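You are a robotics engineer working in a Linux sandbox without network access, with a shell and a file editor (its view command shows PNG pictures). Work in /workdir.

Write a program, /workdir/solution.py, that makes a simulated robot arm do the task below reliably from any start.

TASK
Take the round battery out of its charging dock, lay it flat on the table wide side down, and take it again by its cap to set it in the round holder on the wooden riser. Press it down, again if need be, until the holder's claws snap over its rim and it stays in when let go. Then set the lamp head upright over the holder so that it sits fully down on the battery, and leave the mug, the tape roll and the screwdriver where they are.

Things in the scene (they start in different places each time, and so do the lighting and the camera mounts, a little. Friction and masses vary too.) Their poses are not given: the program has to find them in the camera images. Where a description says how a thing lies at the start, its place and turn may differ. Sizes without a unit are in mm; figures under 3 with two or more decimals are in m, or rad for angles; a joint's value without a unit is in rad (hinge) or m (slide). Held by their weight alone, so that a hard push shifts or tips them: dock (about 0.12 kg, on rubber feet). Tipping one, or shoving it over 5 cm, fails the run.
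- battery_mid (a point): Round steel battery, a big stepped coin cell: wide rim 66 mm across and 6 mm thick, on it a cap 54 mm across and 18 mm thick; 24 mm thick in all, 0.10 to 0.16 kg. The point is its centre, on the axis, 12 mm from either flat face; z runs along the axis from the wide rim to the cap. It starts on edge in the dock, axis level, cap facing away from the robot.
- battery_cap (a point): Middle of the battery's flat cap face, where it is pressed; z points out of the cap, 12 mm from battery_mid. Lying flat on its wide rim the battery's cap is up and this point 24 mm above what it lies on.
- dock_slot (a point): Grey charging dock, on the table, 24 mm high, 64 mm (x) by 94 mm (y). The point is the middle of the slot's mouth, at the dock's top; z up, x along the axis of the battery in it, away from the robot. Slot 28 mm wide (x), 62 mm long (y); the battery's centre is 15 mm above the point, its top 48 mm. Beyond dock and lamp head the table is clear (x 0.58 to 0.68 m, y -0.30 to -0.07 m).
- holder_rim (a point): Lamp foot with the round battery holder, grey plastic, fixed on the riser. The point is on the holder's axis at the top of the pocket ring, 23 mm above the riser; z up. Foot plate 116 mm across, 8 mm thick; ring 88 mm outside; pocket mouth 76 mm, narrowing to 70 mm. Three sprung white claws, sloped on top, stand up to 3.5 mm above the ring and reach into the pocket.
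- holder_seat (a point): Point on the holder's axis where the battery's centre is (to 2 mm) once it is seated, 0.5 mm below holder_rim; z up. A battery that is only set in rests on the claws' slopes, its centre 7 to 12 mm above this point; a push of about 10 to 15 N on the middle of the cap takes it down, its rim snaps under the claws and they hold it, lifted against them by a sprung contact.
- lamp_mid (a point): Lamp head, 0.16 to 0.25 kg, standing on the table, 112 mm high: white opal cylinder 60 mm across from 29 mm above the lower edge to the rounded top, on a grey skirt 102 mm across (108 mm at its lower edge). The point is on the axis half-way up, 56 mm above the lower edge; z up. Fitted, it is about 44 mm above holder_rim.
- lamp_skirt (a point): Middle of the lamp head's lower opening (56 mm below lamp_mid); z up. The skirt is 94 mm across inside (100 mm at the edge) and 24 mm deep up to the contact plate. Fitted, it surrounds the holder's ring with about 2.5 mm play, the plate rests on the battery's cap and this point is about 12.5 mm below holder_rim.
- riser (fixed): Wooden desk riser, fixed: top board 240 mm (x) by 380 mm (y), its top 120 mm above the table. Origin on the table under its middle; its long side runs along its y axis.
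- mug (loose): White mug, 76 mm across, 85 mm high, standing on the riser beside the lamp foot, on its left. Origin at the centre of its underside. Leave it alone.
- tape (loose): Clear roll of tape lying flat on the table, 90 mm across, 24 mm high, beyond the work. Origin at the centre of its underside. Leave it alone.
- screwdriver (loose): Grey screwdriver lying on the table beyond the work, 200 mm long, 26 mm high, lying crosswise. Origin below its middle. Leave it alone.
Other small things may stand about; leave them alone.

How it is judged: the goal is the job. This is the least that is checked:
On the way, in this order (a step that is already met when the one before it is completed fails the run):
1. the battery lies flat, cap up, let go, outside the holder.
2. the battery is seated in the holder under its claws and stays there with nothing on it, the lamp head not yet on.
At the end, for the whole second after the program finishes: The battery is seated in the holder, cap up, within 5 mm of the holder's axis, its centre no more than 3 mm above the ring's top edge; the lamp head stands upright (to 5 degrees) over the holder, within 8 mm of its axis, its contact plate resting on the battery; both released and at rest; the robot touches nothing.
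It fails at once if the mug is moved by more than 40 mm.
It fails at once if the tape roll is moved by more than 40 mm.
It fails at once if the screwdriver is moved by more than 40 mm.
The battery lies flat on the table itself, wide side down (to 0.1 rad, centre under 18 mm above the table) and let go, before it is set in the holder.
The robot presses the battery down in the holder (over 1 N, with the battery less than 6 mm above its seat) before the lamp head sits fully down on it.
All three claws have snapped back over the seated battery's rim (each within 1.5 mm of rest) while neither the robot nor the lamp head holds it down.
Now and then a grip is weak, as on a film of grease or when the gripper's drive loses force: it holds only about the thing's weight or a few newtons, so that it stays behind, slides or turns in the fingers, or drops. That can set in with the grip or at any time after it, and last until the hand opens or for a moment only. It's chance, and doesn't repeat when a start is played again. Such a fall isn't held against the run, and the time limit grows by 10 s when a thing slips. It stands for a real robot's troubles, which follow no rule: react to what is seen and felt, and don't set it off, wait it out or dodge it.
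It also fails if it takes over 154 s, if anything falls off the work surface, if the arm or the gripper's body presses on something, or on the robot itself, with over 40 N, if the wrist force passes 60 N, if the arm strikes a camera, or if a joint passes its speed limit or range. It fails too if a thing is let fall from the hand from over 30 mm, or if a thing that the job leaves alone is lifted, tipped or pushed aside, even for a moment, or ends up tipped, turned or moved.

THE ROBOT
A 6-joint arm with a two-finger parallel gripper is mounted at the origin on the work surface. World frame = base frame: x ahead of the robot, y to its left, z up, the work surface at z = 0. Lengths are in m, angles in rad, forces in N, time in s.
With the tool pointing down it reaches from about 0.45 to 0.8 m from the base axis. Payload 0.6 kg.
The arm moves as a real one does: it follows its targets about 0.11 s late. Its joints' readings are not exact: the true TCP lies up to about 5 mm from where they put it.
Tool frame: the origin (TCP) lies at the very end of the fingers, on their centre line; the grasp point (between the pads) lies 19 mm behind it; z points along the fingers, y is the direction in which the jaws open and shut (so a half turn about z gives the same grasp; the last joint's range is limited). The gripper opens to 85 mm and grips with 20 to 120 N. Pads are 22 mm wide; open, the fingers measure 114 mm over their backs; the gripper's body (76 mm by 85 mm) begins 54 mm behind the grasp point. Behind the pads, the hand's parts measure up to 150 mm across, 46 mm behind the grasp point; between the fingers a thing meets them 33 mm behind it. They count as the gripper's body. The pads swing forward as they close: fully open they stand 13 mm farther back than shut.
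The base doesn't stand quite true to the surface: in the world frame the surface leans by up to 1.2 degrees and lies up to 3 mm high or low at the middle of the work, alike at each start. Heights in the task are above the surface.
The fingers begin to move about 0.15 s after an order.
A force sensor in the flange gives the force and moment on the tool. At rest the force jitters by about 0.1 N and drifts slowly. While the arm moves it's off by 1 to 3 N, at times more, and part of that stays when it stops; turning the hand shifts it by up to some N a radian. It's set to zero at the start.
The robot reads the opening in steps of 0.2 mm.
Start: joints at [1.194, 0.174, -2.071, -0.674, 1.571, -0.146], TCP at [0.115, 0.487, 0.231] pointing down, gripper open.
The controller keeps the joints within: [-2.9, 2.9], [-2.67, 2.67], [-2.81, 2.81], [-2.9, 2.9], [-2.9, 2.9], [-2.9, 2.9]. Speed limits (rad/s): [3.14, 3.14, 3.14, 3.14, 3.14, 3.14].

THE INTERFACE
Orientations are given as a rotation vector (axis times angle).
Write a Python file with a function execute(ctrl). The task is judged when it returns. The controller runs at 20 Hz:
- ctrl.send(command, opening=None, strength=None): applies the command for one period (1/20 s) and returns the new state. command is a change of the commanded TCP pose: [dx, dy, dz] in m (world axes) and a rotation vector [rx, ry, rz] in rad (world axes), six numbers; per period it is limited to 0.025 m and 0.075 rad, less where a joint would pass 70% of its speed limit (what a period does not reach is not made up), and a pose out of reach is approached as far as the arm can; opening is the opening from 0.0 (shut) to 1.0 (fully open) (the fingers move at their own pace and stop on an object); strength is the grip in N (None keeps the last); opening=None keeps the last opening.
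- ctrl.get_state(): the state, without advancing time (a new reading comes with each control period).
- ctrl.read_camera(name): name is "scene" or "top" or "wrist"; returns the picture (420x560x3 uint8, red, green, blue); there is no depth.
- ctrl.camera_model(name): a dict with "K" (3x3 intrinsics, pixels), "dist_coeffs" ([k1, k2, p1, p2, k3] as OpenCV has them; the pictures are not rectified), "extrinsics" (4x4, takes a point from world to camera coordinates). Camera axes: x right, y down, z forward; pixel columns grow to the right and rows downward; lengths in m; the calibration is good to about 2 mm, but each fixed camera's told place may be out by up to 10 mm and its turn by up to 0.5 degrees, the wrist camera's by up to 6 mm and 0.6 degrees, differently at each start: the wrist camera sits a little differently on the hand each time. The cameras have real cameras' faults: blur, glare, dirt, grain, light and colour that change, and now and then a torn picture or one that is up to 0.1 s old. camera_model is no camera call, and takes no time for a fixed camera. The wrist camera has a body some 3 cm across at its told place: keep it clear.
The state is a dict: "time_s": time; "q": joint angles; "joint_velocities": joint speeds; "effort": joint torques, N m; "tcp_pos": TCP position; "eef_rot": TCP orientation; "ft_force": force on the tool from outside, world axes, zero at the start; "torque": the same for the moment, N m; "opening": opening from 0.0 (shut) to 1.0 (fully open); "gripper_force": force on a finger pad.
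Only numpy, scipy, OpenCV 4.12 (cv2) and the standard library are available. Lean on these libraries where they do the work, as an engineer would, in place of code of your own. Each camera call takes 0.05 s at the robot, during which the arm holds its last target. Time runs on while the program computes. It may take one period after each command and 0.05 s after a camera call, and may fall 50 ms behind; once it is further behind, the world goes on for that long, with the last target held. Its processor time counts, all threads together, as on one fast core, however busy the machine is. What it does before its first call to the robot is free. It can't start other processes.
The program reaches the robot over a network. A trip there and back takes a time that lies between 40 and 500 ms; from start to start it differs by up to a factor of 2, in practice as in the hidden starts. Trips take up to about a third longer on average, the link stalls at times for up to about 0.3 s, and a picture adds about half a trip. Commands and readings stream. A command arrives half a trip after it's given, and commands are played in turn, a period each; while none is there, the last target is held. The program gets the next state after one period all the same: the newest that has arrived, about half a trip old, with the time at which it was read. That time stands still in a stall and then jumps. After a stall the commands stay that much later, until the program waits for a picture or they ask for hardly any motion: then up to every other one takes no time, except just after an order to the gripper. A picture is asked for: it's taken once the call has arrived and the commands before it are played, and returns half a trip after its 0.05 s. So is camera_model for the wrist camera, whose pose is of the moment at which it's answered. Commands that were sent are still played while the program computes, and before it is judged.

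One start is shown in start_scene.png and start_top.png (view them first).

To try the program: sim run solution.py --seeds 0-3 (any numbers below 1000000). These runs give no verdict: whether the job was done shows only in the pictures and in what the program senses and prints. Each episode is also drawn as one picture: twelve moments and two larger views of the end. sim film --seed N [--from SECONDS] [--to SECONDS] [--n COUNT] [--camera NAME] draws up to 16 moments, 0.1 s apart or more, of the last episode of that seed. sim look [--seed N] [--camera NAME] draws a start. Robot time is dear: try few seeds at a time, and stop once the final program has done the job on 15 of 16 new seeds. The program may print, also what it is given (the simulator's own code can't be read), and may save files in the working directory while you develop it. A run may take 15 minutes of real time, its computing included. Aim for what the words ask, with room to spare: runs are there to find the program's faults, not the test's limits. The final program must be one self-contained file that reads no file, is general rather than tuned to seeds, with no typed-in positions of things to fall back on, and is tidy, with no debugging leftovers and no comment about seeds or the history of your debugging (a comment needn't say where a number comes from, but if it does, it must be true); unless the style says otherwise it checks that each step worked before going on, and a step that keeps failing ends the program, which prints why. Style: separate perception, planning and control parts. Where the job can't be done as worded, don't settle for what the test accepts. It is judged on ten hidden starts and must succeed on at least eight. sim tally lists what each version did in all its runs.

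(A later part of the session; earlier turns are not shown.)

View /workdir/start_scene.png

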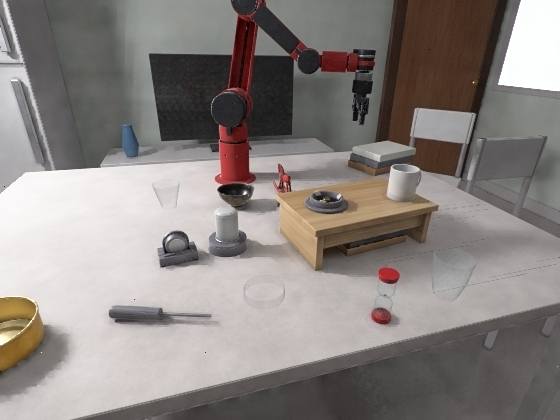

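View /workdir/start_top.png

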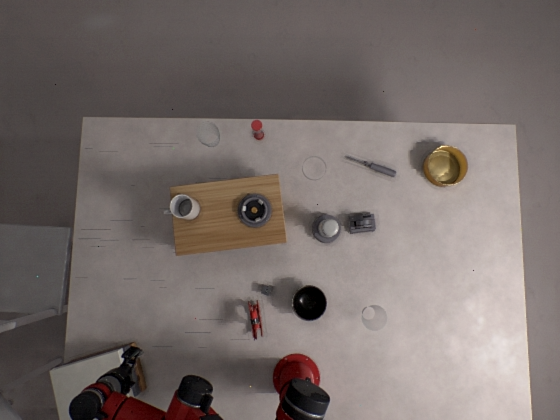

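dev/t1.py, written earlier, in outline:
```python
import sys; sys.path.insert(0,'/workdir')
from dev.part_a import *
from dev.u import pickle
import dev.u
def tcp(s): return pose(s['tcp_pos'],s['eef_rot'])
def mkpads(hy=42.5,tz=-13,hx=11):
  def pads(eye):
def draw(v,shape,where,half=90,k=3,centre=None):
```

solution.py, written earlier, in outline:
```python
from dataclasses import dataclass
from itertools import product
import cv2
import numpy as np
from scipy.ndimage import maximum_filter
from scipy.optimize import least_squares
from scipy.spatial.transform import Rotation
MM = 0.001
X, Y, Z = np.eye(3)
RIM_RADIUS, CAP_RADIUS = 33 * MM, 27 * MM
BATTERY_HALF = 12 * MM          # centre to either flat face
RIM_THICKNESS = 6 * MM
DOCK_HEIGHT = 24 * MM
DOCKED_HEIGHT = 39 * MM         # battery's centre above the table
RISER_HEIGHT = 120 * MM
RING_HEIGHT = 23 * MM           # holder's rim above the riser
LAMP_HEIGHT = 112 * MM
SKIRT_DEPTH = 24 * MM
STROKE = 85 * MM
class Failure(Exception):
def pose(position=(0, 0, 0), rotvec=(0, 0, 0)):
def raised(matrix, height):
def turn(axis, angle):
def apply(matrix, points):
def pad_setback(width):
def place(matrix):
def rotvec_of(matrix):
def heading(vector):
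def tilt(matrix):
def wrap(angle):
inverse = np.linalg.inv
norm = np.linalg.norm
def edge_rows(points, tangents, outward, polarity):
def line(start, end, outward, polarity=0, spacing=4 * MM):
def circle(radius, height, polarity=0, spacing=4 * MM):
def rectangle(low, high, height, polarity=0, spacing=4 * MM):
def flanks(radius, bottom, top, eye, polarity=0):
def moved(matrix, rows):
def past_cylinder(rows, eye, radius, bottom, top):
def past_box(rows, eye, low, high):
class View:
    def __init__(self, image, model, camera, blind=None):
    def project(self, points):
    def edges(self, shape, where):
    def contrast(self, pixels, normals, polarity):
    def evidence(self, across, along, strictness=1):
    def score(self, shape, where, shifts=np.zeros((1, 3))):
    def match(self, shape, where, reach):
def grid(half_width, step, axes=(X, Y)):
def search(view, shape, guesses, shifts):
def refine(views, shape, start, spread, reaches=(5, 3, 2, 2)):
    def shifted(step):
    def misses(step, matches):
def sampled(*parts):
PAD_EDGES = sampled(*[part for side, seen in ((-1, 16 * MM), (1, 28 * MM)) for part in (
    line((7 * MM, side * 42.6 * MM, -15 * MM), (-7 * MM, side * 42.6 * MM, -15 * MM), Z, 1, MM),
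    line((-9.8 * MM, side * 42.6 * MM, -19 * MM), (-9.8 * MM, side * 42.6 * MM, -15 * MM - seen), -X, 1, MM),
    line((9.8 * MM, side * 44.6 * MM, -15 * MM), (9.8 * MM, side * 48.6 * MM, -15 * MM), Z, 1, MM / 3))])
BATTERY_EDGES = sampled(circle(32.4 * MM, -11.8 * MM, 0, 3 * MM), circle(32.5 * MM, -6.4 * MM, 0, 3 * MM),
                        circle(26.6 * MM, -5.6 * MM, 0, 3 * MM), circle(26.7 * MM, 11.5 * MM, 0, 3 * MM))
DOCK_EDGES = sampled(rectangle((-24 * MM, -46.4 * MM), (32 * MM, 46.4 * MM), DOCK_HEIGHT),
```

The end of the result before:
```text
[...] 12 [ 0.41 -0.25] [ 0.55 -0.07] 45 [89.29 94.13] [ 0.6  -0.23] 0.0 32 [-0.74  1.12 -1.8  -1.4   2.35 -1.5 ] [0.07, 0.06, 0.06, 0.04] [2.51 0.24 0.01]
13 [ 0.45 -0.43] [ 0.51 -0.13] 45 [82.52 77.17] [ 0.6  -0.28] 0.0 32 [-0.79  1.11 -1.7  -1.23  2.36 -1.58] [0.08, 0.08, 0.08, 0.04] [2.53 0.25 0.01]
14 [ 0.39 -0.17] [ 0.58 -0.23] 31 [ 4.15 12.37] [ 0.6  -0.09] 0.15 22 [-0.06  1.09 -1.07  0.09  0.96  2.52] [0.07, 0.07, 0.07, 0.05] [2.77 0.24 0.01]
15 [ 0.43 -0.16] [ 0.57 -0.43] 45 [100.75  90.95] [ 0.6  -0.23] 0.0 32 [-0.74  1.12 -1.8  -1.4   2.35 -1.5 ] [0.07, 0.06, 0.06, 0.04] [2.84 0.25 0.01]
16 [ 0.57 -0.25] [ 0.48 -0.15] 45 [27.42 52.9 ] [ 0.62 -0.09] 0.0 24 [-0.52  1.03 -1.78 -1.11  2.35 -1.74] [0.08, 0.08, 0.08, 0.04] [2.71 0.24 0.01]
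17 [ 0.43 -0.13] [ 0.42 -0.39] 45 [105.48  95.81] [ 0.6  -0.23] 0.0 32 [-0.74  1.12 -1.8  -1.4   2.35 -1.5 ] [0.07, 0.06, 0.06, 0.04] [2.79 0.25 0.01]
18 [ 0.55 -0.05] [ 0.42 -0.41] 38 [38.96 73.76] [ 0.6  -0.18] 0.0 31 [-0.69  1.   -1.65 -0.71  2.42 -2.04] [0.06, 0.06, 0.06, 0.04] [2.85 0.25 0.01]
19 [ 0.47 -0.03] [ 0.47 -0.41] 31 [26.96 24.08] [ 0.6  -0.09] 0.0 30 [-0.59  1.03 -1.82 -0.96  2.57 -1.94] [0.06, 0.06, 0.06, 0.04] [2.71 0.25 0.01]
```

```bash
cd /workdir; time sim run dev/rec.py --seeds 1; cat > dev/show.py <<'E'
import sys,glob,os; sys.path.insert(0,'/workdir'); sys.path.insert(0,'/workdir/dev')
import solution as S, pickle, cv2, numpy as np
from t1 import sheet
f=sys.argv[1] if len(sys.argv)>1 and sys.argv[1]!='-' else max(glob.glob('/workdir/data/r*.pkl'),key=os.path.getmtime)
t0=float(sys.argv[2]) if len(sys.argv)>2 else 0
L,V,F=pickle.load(open(f,'rb')); ims=[]
for t,a,name,(w,q) in F:
    if t<t0: continue
    v=S.View(*a); px=v.edges(getattr(S,name),w)[1]; c=px.mean(0) if len(px) else np.array([280,210]); k=1.8
    M=np.array([[k,0,225-k*c[0]],[0,k,200-k*c[1]]]); im=cv2.warpAffine(v.image,M,(450,400),flags=cv2.INTER_CUBIC).astype(float)
    im=np.clip((im/np.percentile(im,99.5))**.75*255,0,255).astype('uint8')
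    if v.blind is not None: cv2.drawContours(im,cv2.findContours(cv2.warpAffine(v.blind,M,(450,400)),0,1)[0],-1,(0,0,255))
    for p in px: cv2.circle(im,tuple(np.round((p@M[:,:2].T+M[:,2])*4).astype(int)),3,(255,0,0),-1,cv2.LINE_AA,2)
    cv2.putText(im,f'{t:.0f} {name} {q:.2f}',(5,15),0,.5,(255,255,0),1); ims.append(im)
sheet('/workdir/m.png',ims[:20],4)
E
python3 dev/show.py
```

View /workdir/m.png

```text
seed 1: ran (23.57 s, 4.51 s of it while the program computed)
  peaks (forces smoothed over 0.04 s; joint_speed as a share of its limit): {'wrist_N': 6.02, 'joint_speed': 0.62}
  printed:
       7.3 s  mount [ 2.934  3.37  -0.791] 0.98
      10.6 s  holder at [0.583 0.2   0.122], fit 0.78
      13.8 s  lamp head at [ 0.369 -0.257  0.002], fit 0.74
      16.2 s  dock at [ 0.488 -0.172  0.003], fit 0.78
      19.4 s  pitch 45 dock [ 488.084 -172.048    2.614] 0.80 yaw -0.055; alone [ 489.243 -172.065    3.004] 0.80
      19.4 s  lay [ 0.6   -0.232  0.015] tilt 0.00 gap 0.026 q [[-0.723  0.996 -1.566 -0.678  2.304 -2.022]]
      21.8 s  gripped 50.2 F 83 [-2.031  0.609  4.806]
    Stopped: grip.
    /workdir/data/r218713892.pkl
seed 1 drawn, picture: /workdir/pics/film_24_1.png
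1 run

real	0m30.111s
user	0m0.024s
sys	0m0.010s
```

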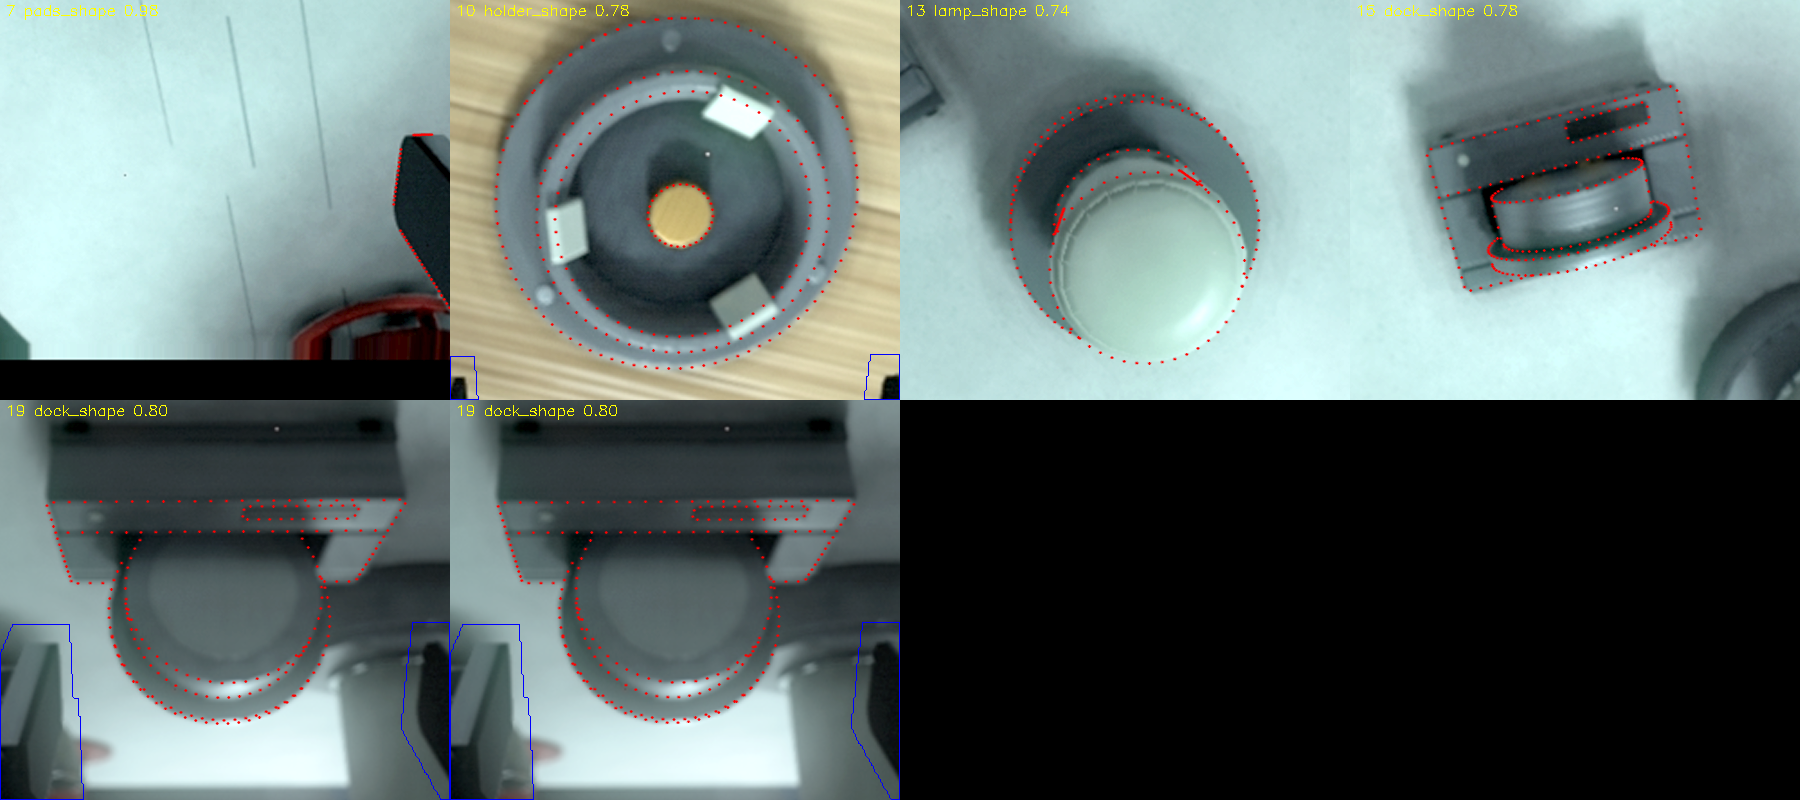

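```bash
cd /workdir; cat > dev/log.py <<'E'
import sys,glob,os,pickle,numpy as np
np.set_printoptions(precision=2,suppress=True,linewidth=170,floatmode='fixed')
f=sys.argv[1] if sys.argv[1]!='-' else max(glob.glob('/workdir/data/r*.pkl'),key=os.path.getmtime)
L,V,F=pickle.load(open(f,'rb')); a,b=map(float,sys.argv[2:4]); k=int(sys.argv[4]) if len(sys.argv)>4 else 1
for s in [s for s in L if a<=s['time_s']<=b][::k]: print('%.2f'%s['time_s'],s['tcp_pos']*1e3,'w%.1f g%.0f'%(s['opening']*85,s['gripper_force']),s['ft_force'],s['torque'],'dz%.2f'%(s['cmd'][2]*1e3),s['k'] or '')
E
python3 dev/log.py - 20.6 23; sim film --seed 1 --from 21 --to 23.5 --n 4 --camera wrist
```

```text
20.60 [ 506.73 -173.08   52.62] w75.9 g0 [-2.97 -0.03  1.03] [-0.05 -0.53 -0.01] dz0.00 
20.64 [ 505.19 -173.01   51.05] w75.9 g0 [-2.62  0.30  1.21] [-0.04 -0.52 -0.01] dz0.00 
20.69 [ 503.50 -172.96   49.25] w75.9 g0 [-2.50 -0.02  1.72] [-0.04 -0.51 -0.02] dz0.00 {'opening': 0.0, 'strength': 80}
20.76 [ 501.01 -172.90   46.64] w75.9 g0 [-2.38 -0.07  1.28] [-0.05 -0.53 -0.02] dz0.00 
20.81 [ 498.81 -172.78   44.47] w75.9 g0 [-2.39 -0.09  1.24] [-0.05 -0.53 -0.01] dz0.00 
20.86 [ 496.56 -172.62   42.24] w75.9 g0 [-2.40 -0.06  0.77] [-0.05 -0.53 -0.01] dz0.00 
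20.88 [ 495.81 -172.57   41.50] w75.9 g0 [-2.87 -0.50  0.68] [-0.05 -0.53 -0.02] dz0.00 
20.93 [ 493.71 -172.42   39.44] w75.9 g0 [-2.40  0.06  1.20] [-0.03 -0.52 -0.01] dz0.00 
20.99 [ 491.40 -172.25   37.22] w75.9 g0 [-2.20  0.38  0.65] [-0.05 -0.54 -0.03] dz0.00 
21.04 [ 490.37 -172.17   36.24] w75.9 g0 [-2.84  0.16  1.06] [-0.05 -0.53 -0.02] dz0.00 
21.11 [ 490.16 -172.22   35.88] w75.9 g0 [-2.42 -0.02  1.03] [-0.04 -0.55 -0.01] dz0.00 
21.15 [ 490.41 -172.32   35.99] w75.9 g0 [-2.15  0.04  0.66] [-0.04 -0.54 -0.02] dz0.00 
21.20 [ 490.66 -172.42   36.13] w75.9 g0 [-1.81  0.28  0.99] [-0.04 -0.54 -0.02] dz0.00 
21.24 [ 490.67 -172.44   36.15] w75.9 g0 [-1.73  0.01  1.19] [-0.05 -0.54  0.00] dz0.00 
21.29 [ 490.57 -172.41   36.06] w75.9 g0 [-1.83  0.28  1.09] [-0.06 -0.54 -0.02] dz0.00 
21.32 [ 490.48 -172.36   36.02] w75.9 g0 [-2.07  0.22  1.00] [-0.04 -0.53 -0.00] dz0.00 
21.35 [ 490.47 -172.35   36.01] w74.6 g0 [-2.20  0.33  0.92] [-0.03 -0.54 -0.01] dz0.00 
21.40 [ 490.46 -172.34   36.02] w68.1 g0 [-2.02  0.39  1.01] [-0.06 -0.54 -0.02] dz0.00 
21.51 [ 490.40 -172.34   36.03] w52.4 g26 [-0.26  1.06 11.17] [ 0.28  0.78 -0.20] dz0.00 
21.56 [ 491.62 -172.62   36.96] w50.2 g83 [-1.80  0.17  1.76] [-0.05 -0.57 -0.01] dz0.00 
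21.60 [ 490.99 -172.66   36.53] w50.2 g84 [-1.28  0.43 10.15] [ 0.12  0.59 -0.09] dz0.00 
21.64 [ 491.08 -172.69   36.63] w50.2 g83 [-2.20  0.53  3.18] [ 0.02 -0.28 -0.06] dz0.00 
21.71 [ 491.06 -172.67   36.61] w50.2 g83 [-2.31  0.16  4.41] [-0.05 -0.11 -0.01] dz0.00 
21.76 [ 491.05 -172.68   36.60] w50.2 g83 [-2.03  0.61  4.81] [ 0.05 -0.09 -0.04] dz0.00 
picture: /workdir/pics/part_0_1.png
```

View /workdir/pics/part_0_1.png

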